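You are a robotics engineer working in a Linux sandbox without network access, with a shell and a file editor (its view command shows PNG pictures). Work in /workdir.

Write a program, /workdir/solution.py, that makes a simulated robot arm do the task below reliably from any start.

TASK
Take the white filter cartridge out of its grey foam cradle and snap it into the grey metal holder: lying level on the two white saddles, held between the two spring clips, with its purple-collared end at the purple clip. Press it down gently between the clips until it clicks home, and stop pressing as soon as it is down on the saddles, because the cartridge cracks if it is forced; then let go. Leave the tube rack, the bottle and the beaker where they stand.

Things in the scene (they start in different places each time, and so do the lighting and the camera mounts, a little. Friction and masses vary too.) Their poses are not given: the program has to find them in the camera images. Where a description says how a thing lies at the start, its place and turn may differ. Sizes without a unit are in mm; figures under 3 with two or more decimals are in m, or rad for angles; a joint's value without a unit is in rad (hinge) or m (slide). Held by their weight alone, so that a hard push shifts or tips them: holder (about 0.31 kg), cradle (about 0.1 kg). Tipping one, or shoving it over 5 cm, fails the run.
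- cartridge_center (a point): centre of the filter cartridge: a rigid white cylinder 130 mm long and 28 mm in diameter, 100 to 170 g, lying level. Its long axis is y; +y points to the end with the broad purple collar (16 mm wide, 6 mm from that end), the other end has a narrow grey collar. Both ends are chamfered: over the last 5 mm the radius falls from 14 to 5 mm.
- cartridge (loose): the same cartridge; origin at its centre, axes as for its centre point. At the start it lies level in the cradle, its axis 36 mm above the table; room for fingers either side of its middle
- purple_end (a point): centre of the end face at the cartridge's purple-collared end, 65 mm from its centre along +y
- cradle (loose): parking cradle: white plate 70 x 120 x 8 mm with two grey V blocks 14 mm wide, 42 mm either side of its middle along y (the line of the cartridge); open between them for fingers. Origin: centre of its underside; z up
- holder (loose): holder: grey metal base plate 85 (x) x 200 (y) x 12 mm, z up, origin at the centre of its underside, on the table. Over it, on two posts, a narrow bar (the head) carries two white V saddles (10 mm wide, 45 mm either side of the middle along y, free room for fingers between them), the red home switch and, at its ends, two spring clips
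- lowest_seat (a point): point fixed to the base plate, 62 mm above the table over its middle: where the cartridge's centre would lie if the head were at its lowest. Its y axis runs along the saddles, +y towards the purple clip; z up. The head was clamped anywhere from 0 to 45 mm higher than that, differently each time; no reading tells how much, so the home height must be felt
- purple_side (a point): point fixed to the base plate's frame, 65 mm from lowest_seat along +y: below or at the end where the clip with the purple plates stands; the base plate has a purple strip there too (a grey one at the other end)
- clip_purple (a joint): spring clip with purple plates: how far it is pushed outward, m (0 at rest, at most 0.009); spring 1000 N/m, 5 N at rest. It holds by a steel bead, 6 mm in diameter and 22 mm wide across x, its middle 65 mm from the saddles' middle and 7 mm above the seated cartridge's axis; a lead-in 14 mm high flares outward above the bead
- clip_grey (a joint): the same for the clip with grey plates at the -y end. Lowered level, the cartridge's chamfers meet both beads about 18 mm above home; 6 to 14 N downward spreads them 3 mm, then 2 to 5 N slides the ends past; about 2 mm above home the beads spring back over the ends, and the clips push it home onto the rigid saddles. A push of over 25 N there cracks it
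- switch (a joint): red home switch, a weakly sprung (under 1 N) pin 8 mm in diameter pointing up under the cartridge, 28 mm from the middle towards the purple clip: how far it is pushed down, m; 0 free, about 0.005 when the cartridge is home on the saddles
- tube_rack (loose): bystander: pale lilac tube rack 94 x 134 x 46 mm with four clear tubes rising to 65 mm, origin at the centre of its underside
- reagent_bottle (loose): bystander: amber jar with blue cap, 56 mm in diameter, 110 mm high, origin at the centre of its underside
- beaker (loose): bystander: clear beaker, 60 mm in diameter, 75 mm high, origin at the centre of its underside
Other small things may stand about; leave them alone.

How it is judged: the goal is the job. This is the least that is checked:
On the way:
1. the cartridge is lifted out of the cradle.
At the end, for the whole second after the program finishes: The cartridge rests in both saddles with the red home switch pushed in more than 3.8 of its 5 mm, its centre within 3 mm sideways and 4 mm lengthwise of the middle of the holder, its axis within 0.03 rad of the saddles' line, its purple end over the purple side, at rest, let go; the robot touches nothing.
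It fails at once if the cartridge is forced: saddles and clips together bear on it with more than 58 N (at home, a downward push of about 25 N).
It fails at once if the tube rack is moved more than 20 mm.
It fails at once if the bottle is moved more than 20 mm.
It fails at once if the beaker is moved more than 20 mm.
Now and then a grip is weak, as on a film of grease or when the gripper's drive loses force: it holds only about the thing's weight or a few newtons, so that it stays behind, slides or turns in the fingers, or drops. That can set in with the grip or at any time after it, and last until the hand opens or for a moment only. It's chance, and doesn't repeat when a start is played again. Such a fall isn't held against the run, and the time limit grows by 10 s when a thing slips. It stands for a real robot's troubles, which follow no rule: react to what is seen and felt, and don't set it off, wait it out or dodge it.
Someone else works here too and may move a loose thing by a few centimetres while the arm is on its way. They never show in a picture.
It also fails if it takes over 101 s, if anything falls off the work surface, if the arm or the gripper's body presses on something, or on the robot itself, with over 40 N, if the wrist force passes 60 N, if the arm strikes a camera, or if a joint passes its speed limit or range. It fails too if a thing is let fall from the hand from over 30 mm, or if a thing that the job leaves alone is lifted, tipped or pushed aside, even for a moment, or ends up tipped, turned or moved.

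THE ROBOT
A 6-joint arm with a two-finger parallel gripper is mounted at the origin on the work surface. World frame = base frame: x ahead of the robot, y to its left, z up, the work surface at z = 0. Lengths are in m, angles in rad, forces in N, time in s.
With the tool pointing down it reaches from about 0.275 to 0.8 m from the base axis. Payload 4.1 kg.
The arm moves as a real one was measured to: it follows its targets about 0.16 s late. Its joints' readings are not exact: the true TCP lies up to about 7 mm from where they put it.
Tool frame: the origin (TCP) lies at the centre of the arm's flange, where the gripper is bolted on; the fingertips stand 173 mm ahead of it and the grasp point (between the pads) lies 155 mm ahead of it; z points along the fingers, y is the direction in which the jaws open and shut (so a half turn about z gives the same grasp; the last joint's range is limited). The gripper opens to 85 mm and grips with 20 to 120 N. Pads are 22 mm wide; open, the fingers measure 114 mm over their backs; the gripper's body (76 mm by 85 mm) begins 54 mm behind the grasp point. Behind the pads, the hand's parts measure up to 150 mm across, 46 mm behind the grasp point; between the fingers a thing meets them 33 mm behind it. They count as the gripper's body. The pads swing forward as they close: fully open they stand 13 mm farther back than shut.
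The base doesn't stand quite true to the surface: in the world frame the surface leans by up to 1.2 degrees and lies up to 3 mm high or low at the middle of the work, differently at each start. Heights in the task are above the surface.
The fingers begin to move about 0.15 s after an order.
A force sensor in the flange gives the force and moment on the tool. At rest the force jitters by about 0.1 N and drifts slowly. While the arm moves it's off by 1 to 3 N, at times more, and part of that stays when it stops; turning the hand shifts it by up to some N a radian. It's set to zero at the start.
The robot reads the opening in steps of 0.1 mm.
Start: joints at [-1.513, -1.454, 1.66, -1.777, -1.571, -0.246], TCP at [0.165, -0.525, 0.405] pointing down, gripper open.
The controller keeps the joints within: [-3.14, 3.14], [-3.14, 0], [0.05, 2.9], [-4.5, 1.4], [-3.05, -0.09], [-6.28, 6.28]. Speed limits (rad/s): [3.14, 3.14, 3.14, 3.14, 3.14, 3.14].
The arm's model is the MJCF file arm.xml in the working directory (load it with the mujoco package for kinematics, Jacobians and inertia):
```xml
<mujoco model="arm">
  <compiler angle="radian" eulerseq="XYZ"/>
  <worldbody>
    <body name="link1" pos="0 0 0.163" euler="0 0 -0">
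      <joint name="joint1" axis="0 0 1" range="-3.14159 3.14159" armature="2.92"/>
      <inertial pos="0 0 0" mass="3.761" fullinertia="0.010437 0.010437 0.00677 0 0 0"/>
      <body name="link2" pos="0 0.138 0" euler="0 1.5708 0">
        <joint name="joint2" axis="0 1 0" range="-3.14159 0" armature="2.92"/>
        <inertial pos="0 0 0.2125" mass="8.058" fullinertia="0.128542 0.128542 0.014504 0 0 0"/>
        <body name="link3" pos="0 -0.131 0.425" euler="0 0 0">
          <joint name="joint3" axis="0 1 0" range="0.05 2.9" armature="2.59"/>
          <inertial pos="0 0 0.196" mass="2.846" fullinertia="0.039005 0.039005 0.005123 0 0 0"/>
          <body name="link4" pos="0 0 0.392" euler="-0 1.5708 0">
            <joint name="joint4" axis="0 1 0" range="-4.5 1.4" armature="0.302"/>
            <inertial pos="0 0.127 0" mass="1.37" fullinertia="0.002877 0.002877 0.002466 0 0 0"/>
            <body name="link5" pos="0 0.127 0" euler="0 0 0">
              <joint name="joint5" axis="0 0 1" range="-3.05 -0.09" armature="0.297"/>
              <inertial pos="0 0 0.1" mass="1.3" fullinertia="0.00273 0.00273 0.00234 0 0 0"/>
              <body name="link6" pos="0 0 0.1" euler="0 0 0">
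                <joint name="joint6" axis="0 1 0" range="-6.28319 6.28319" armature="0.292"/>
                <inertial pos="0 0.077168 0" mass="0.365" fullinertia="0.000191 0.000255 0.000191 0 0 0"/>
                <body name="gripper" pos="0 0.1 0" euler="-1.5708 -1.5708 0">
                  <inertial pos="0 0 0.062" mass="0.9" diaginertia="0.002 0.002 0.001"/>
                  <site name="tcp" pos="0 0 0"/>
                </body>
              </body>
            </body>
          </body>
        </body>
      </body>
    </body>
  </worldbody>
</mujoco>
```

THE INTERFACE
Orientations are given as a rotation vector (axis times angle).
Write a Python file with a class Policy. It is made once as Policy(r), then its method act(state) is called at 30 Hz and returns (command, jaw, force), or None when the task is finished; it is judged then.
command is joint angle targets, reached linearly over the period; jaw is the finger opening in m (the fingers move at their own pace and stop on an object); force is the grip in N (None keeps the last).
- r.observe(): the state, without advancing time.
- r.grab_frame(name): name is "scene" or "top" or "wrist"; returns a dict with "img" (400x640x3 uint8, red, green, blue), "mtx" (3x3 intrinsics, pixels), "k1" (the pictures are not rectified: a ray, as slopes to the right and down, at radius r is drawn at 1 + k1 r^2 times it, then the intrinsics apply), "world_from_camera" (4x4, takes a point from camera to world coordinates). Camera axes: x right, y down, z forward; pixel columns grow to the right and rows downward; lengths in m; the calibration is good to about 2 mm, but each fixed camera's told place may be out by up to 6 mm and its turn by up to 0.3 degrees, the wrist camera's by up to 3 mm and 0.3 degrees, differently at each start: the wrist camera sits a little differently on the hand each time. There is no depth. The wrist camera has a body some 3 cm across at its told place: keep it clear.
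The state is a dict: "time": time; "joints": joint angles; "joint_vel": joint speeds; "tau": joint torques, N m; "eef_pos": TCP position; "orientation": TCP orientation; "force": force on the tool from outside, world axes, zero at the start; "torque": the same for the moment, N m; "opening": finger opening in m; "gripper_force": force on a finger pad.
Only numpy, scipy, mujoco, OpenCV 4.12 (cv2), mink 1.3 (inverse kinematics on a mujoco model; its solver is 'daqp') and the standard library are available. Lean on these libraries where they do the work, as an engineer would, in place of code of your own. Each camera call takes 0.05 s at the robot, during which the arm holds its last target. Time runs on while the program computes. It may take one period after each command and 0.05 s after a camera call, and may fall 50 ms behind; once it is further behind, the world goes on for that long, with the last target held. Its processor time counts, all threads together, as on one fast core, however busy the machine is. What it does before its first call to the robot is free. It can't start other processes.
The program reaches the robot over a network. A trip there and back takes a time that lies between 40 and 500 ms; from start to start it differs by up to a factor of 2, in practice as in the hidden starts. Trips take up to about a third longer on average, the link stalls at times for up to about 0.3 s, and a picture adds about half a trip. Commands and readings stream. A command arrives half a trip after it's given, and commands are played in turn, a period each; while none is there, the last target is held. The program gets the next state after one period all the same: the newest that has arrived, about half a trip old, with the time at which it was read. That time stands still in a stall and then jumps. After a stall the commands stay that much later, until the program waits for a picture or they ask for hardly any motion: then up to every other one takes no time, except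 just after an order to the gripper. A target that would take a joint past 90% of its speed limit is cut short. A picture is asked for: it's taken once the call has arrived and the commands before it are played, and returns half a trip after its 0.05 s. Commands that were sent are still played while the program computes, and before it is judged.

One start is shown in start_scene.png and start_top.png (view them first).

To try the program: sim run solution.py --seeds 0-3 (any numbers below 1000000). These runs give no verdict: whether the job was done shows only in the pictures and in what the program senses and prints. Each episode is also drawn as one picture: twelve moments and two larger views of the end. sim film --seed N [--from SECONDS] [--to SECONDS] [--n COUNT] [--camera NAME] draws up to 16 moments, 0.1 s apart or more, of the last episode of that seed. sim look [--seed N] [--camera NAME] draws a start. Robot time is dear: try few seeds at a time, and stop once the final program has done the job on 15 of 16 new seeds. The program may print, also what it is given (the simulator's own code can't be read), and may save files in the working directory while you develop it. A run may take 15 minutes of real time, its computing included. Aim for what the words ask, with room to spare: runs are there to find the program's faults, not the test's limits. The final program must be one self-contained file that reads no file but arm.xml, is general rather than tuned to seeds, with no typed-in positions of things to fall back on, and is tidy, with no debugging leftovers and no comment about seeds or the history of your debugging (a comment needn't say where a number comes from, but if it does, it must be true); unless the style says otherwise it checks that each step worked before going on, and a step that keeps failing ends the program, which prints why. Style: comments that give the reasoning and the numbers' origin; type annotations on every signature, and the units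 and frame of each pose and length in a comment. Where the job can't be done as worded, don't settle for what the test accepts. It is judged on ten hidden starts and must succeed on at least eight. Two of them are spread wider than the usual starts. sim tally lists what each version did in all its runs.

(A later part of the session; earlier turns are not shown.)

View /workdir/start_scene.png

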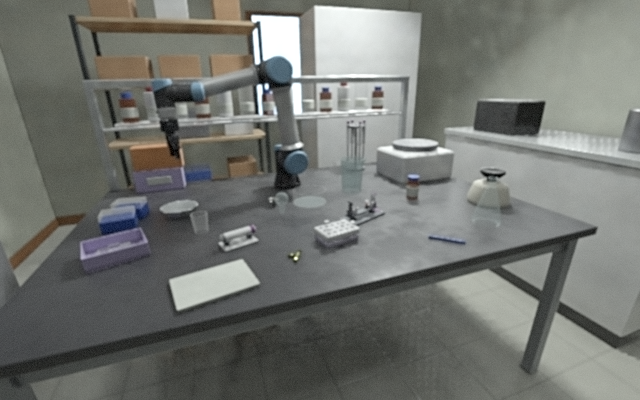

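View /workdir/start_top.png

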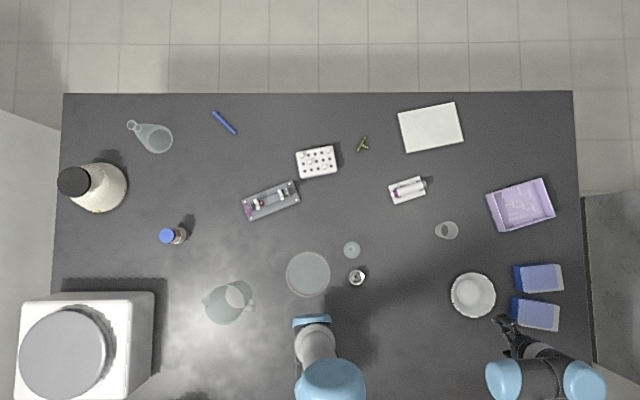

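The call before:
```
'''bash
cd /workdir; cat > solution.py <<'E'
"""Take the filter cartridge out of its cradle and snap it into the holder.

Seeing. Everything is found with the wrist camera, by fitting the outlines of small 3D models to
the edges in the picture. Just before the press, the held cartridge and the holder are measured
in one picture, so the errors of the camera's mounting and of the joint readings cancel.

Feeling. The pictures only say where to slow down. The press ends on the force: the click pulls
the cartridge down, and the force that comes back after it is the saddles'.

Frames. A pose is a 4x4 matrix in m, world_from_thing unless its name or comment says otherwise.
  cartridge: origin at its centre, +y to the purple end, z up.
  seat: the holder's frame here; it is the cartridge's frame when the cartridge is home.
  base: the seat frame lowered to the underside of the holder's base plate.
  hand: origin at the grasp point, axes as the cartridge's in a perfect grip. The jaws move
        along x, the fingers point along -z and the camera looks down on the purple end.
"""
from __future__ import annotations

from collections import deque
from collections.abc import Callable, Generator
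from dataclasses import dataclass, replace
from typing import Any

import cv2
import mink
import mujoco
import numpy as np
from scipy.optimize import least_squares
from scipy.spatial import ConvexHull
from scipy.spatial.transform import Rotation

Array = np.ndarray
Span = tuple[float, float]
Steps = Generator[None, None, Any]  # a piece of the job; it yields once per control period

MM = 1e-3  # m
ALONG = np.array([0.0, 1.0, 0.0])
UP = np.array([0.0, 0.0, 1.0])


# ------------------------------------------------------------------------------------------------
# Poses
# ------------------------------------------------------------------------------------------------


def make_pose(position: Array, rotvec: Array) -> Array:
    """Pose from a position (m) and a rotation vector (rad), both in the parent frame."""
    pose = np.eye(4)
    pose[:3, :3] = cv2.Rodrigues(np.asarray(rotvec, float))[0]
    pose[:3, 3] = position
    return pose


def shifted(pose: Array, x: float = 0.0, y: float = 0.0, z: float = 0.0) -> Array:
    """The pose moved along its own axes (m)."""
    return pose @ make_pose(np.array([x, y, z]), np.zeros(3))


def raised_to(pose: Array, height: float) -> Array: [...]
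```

```text
p1_0.4466 2 over | [551.2 114.6  88.7] yaw -236 ax 13 h 79.5 m 0.82 | [ 523.5 -243.2   32.3] yaw 1388 ax 2 h 42.0 m 0.92 | [ 523.2 -241.9   34.4] yaw 1367 ax 43 h 56.0 m 0.92 0.35 0.27 0.31
p1_0.4466 3 h | [554.5 112.8  87.8] yaw -238 ax 11 h 80.4 m 0.91 | [563.4 149.5  41.1] yaw -242 ax 0 h 42.0 m 0.34 | [564.6 154.   36.5] yaw -242 ax -14 h 36.0 m 0.35 0.32 0.28 0.43
p1_0.4466 4 h | [554.4 112.3  87.5] yaw -237 ax 13 h 79.4 m 0.93 | [563.  147.6  37.5] yaw -244 ax 1 h 42.0 m 0.31 | [565.8 150.5   7.5] yaw -253 ax -11 h 14.0 m 0.35 0.4 0.35 0.39
p1_0.4466 5 h | [554.5 113.1  87.4] yaw -237 ax 13 h 79.1 m 0.92 | [570.1 133.3  24.8] yaw -248 ax 1 h 30.0 m 0.34 | [573.1 129.9  14.5] yaw -242 ax -5 h 14.0 m 0.36 0.37 0.34 0.4
p1_0.4466 6 h | [554.6 112.5  87.3] yaw -237 ax 12 h 79.2 m 0.92 | [559.7 135.8  44.2] yaw -241 ax -1 h 42.0 m 0.26 | [567.  152.3   8.2] yaw -259 ax -63 h 14.0 m 0.20 0.35 0.36 0.37
p1_0.4466 7 h | [551.1 113.6  87.5] yaw -236 ax 17 h 79.6 m 0.83 | [588.9 135.4  42.9] yaw -224 ax 0 h 42.0 m 0.27 | [593.5 116.  109.1] yaw -238 ax -62 h 111.0 m 0.30 0.34 0.36 0.38
p1_0.4466 8 h | [551.2 114.4  87.7] yaw -237 ax 17 h 79.4 m 0.92 | [534.9 148.5  44.8] yaw -239 ax 2 h 42.0 m 0.30 | [568.3 122.8 107.8] yaw -229 ax 70 h 111.0 m 0.36 0.33 0.32 0.4
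p1_0.4466 9 h | [552.2 117.2  87.6] yaw -236 ax 13 h 79.4 m 0.83 | [556.5 136.2  41. ] yaw -242 ax 3 h 42.0 m 0.34 | [536.3  96.8 119.3] yaw -239 ax -0 h 111.0 m 0.38 0.33 0.36 0.35
p1_0.4466 10 c | None | [ 526.4 -239.2   34.9] yaw 1394 ax -6 h 30.0 m 0.81 | [ 526.9 -239.3   33.7] yaw 1395 ax -29 h 56.0 m 0.81 0.0 0.34 0.27
p1_0.4466 11 c | None | [ 525.2 -238.6   36.5] yaw 1395 ax -8 h 42.0 m 0.81 | [ 525.2 -238.6   35.9] yaw 1395 ax -27 h 36.0 m 0.81 0.0 0.26 0.26
p1_0.4466 12 c | None | [ 524.5 -237.    37.9] yaw 1420 ax -3 h 42.0 m 0.62 | [ 525.  -241.2   45.4] yaw 1362 ax -96 h 56.0 m 0.62 0.0 0.3 0.26
p1_0.4466 13 c | None | [ 526.  -238.5   36.6] yaw 1395 ax -9 h 30.0 m 0.77 | [ 526.5 -238.6   35.6] yaw 1394 ax -24 h 36.0 m 0.77 0.0 0.27 0.32
p1_0.4466 14 c | None | [ 523.7 -243.8   37.2] yaw 1396 ax -2 h 42.0 m 0.89 | [ 523.7 -243.8   37.1] yaw 1399 ax -9 h 36.0 m 0.89 0.0 0.24 0.24
p1_0.4482 2 over | [ 571.1 -166.6   97.7] yaw 370 ax 2 h 95.5 m 0.84 | [535.8 136.4  32.9] yaw 938 ax -3 h 42.0 m 0.76 | [535.8 137.4  29.6] yaw 942 ax 7 h 25.0 m 0.76 0.28 0.22 0.28
p1_0.4482 3 h | [ 570.4 -171.3   98.6] yaw 369 ax -1 h 95.6 m 0.88 | [ 547.2 -139.9   28.7] yaw 374 ax 0 h 30.0 m 0.29 | [ 546.6 -140.    20.9] yaw 372 ax 8 h 25.0 m 0.30 0.29 0.28 0.31
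p1_0.4482 4 h | [ 569.9 -171.5   97.8] yaw 369 ax -1 h 94.2 m 0.90 | [ 557.4 -138.2   42.6] yaw 357 ax 1 h 42.0 m 0.21 | None 0.25 0.25 0.31
p1_0.4482 5 h | [ 569.8 -171.2   98. ] yaw 370 ax 1 h 95.0 m 0.87 | [ 532.5 -148.1   28.9] yaw 136 ax -2 h 30.0 m 0.23 | [ 515.3 -160.2  113.1] yaw 370 ax 4 h 111.0 m 0.40 0.27 0.28 0.27
p1_0.4482 6 h | [ 570.3 -171.2   98.2] yaw 369 ax -1 h 94.4 m 0.84 | [ 529.1 -133.5   42.5] yaw 364 ax 1 h 42.0 m 0.24 | [ 545.2 -140.5   13.5] yaw 360 ax -7 h 14.0 m 0.29 0.27 0.27 0.32
p1_0.4482 7 h | [ 568.9 -169.    98.1] yaw 369 ax 3 h 94.5 m 0.86 | [ 586.8 -132.1   39. ] yaw 387 ax -2 h 42.0 m 0.31 | [ 585.4 -130.7   32.6] yaw 391 ax -40 h 36.0 m 0.33 0.26 0.25 0.29
p1_0.4482 8 h | [ 568.7 -168.7   98.2] yaw 368 ax 2 h 94.5 m 0.87 | [ 532.1 -149.1   28.9] yaw 364 ax -0 h 30.0 m 0.37 | [ 548.7 -164.2  111.4] yaw 362 ax 41 h 111.0 m 0.36 0.23 0.19 0.25
p1_0.4482 9 h | [ 571.2 -167.7   98.1] yaw 368 ax 2 h 94.4 m 0.80 | None | [ 554.9 -184.    90.9] yaw 366 ax 18 h 95.0 m 0.30 0.26 0.22 0.25
p1_0.4482 10 c | None | [540.  129.5  33.4] yaw 934 ax -6 h 30.0 m 0.70 | [541.2 128.8  29.6] yaw 932 ax -55 h 25.0 m 0.71 0.0 0.23 0.22
p1_0.4482 11 c | None | [538.5 129.7  35.7] yaw 933 ax -5 h 30.0 m 0.67 | [538.6 129.6  35.2] yaw 933 ax -15 h 14.0 m 0.68 0.0 0.22 0.22
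p1_0.4482 12 c | None | [538.3 130.4  37.8] yaw 935 ax -2 h 30.0 m 0.84 | [538.4 130.5  37.6] yaw 931 ax -9 h 14.0 m 0.84 0.0 0.2 0.22
p1_0.4482 13 c | None | [539.6 129.5  35.3] yaw 934 ax -6 h 30.0 m 0.67 | [540.4 129.1  33.7] yaw 932 ax -25 h 14.0 m 0.67 0.0 0.23 0.23
p1_0.4482 14 c | None | [534.6 130.1  35.9] yaw 940 ax -2 h 30.0 m 0.66 | [540.7 132.7  52.4] yaw 978 ax -105 h 25.0 m 0.69 0.0 0.23 0.26
p2_781 0 over | [551.3 114.9  87.6] yaw -236 ax 11 h 78.7 m 0.85 | [ 522.9 -242.9   32.7] yaw 1386 ax -1 h 42.0 m 0.92 | [ 522.7 -244.5   29.7] yaw 1390 ax -9 h 25.0 m 0.92 0.25 0.19 0.21
p2_781 1 c1 | None | [ 525.8 -239.6   36. ] yaw 1396 ax -7 h 30.0 m 0.78 | [ 526.1 -239.8   34.5] yaw 1400 ax -44 h 36.0 m 0.78 0.0 0.22 0.23
p2_781 2 c2 | None | [ 525.3 -237.9   37. ] yaw 1394 ax -6 h 42.0 m 0.81 | [ 525.6 -237.9   36.1] yaw 1394 ax -21 h 36.0 m 0.81 0.0 0.22 0.25
p2_781 3 c3 | None | [ 524.6 -235.5   37.4] yaw 1416 ax -2 h 30.0 m 0.81 | [ 525.  -235.6   38.3] yaw 1413 ax -25 h 36.0 m 0.82 0.0 0.2 0.24
p2_781 4 closed | None | [ 523.5 -225.5   36.8] yaw 1517 ax -1 h 30.0 m 0.87 | [ 523.6 -225.4   37. ] yaw 1517 ax -6 h 14.0 m 0.87 0.0 0.17 0.19
p2_781 5 lift | None | [ 421.8 -219.1   73.7] yaw -1633 ax 13 h 30.0 m 0.58 | [ 523.4 -225.1   76. ] yaw 1517 ax -11 h 56.0 m 0.77 0.0 0.38 0.41
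p2_781 6 lift2 | None | [ 541.5 -198.2   42.7] yaw 1536 ax 1 h 42.0 m 0.37 | [ 523.1 -224.7  165.5] yaw 1523 ax 3 h 111.0 m 0.81 0.0 0.4 0.24
p2_781 7 h | None | None | [612.5  49.  100.5] yaw -362 ax 19 h 95.0 m 0.38 0.26 0.33 0.32
p2_781 8 h | [554.4 113.   87.4] yaw -236 ax 12 h 78.8 m 0.88 | None | [543.7 130.7 113.4] yaw -225 ax 47 h 111.0 m 0.41 0.26 0.28 0.35
p2_781 9 hover | None | [551.9 106.1  55.9] yaw -366 ax -3 h 42.0 m 0.34 | [557.8 114.9 138.2] yaw -356 ax 2 h 111.0 m 0.80 0.0 0.39 0.42
p2_781 10 hover | None | None | [552.1 113.2 138.5] yaw -357 ax -2 h 111.0 m 0.81 0.0 0.5 0.41
p2_781 11 pre | None | [546.2 104.6  37.3] yaw -365 ax -1 h 30.0 m 0.35 | [551.9 113.  118.9] yaw -355 ax -5 h 111.0 m 0.84 0.0 0.41 0.33
p2_781 12 home | None | [547.2 105.1  28.3] yaw -367 ax 1 h 30.0 m 0.38 | [552.4 113.2 100. ] yaw -355 ax 14 h 111.0 m 0.88 0.0 0.48 0.36
p2_781 13 open | None | [545.5 113.6  87.7] yaw -490 ax 2 h 42.0 m 0.74 | [544.7 113.7  91.2] yaw -503 ax -47 h 56.0 m 0.87 0.0 0.38 0.37
p2_781 14 up | [556.  113.   87.3] yaw -227 ax 14 h 78.9 m 0.91 | [430.8 259.1  20.3] yaw -1266 ax 12 h 30.0 m 0.93 | [431.5 258.8  21.5] yaw -1272 ax 26 h 14.0 m 0.93 0.4 0.4 0.35
p2_781 15 end | [555.5 112.6  87.4] yaw -227 ax 12 h 79.3 m 0.89 | [628.4 182.9  28.4] yaw 1396 ax -1 h 30.0 m 0.22 | [565.5 124.2  99.9] yaw -244 ax -23 h 95.0 m 0.28 0.33 0.28 0.31
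p2_811 0 over | [ 571.1 -166.8   97.3] yaw 369 ax 6 h 94.6 m 0.85 | [534.8 136.5  30. ] yaw 937 ax 0 h 30.0 m 0.69 | [533.7 139.   22.1] yaw 949 ax 66 h 14.0 m 0.74 0.23 0.18 0.24
p2_811 1 c1 | None | [538.2 128.6  34.8] yaw 935 ax -4 h 42.0 m 0.77 | [538.3 128.1  33.3] yaw 942 ax -37 h 36.0 m 0.77 0.0 0.25 0.36
p2_811 2 c2 | None | [538.7 129.4  35.7] yaw 933 ax -4 h 30.0 m 0.67 | [538.9 129.3  35.1] yaw 933 ax -15 h 36.0 m 0.67 0.0 0.37 0.27
p2_811 3 c3 | None | [538.7 129.5  36.9] yaw 934 ax -0 h 30.0 m 0.59 | [538.7 129.5  36.9] yaw 934 ax -3 h 14.0 m 0.59 0.0 0.2 0.22
p2_811 4 closed | None | [538.1 128.6  36.9] yaw 937 ax -0 h 30.0 m 0.75 | [538.  128.4  37.1] yaw 934 ax -6 h 25.0 m 0.76 0.0 0.19 0.19
p2_811 5 lift | None | [538.  128.1  74.1] yaw 932 ax 5 h 30.0 m 0.69 | [537.7 128.1  77.4] yaw 928 ax -20 h 95.0 m 0.68 0.0 0.16 0.21
p2_811 6 lift2 | None | None | [536.8 127.7 165.3] yaw 916 ax 15 h 111.0 m 0.81 0.0 0.29 0.25
p2_811 7 h | [ 570.1 -172.4   97.5] yaw 369 ax 0 h 93.9 m 0.86 | None | [ 574.4 -153.8  102.4] yaw 353 ax 30 h 111.0 m 0.32 0.28 0.3 0.38
p2_811 8 h | [ 569.7 -171.6   98. ] yaw 368 ax -1 h 94.8 m 0.87 | [ 535.1 -149.5   25.5] yaw 171 ax -1 h 30.0 m 0.25 | [ 526.2 -169.9  117.8] yaw 350 ax -81 h 111.0 m 0.27 0.25 0.28 0.35
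p2_811 9 hover | None | None | [ 569.4 -171.7  142.7] yaw 367 ax 12 h 111.0 m 0.77 0.0 0.28 0.3
p2_811 10 hover | None | None | [ 571.  -171.4  142. ] yaw 367 ax 11 h 111.0 m 0.77 0.0 0.28 0.32
p2_811 11 pre | None | None | [ 570.7 -171.9  122.4] yaw 366 ax 2 h 111.0 m 0.81 0.0 0.28 0.18
p2_811 12 home | None | [ 565.3 -188.    43.4] yaw 328 ax 0 h 42.0 m 0.28 | [ 571.1 -172.2  111.1] yaw 370 ax -4 h 111.0 m 0.83 0.0 0.26 0.18
p2_811 13 open | None | [ 566.5 -188.4   45.6] yaw 363 ax 0 h 42.0 m 0.34 | [ 571.1 -172.7  113.7] yaw 367 ax -18 h 95.0 m 0.77 0.0 0.28 0.21
p2_811 14 up | None | [ 567.4 -185.4   31.7] yaw 359 ax -0 h 30.0 m 0.37 | [ 571.5 -172.8  112.7] yaw 368 ax -20 h 95.0 m 0.86 0.0 0.28 0.26
p2_811 15 end | None | [ 543.2 -180.9   44.6] yaw 365 ax -1 h 42.0 m 0.39 | [ 569.9 -172.6  112. ] yaw 369 ax -11 h 111.0 m 0.85 0.0 0.28 0.24
```

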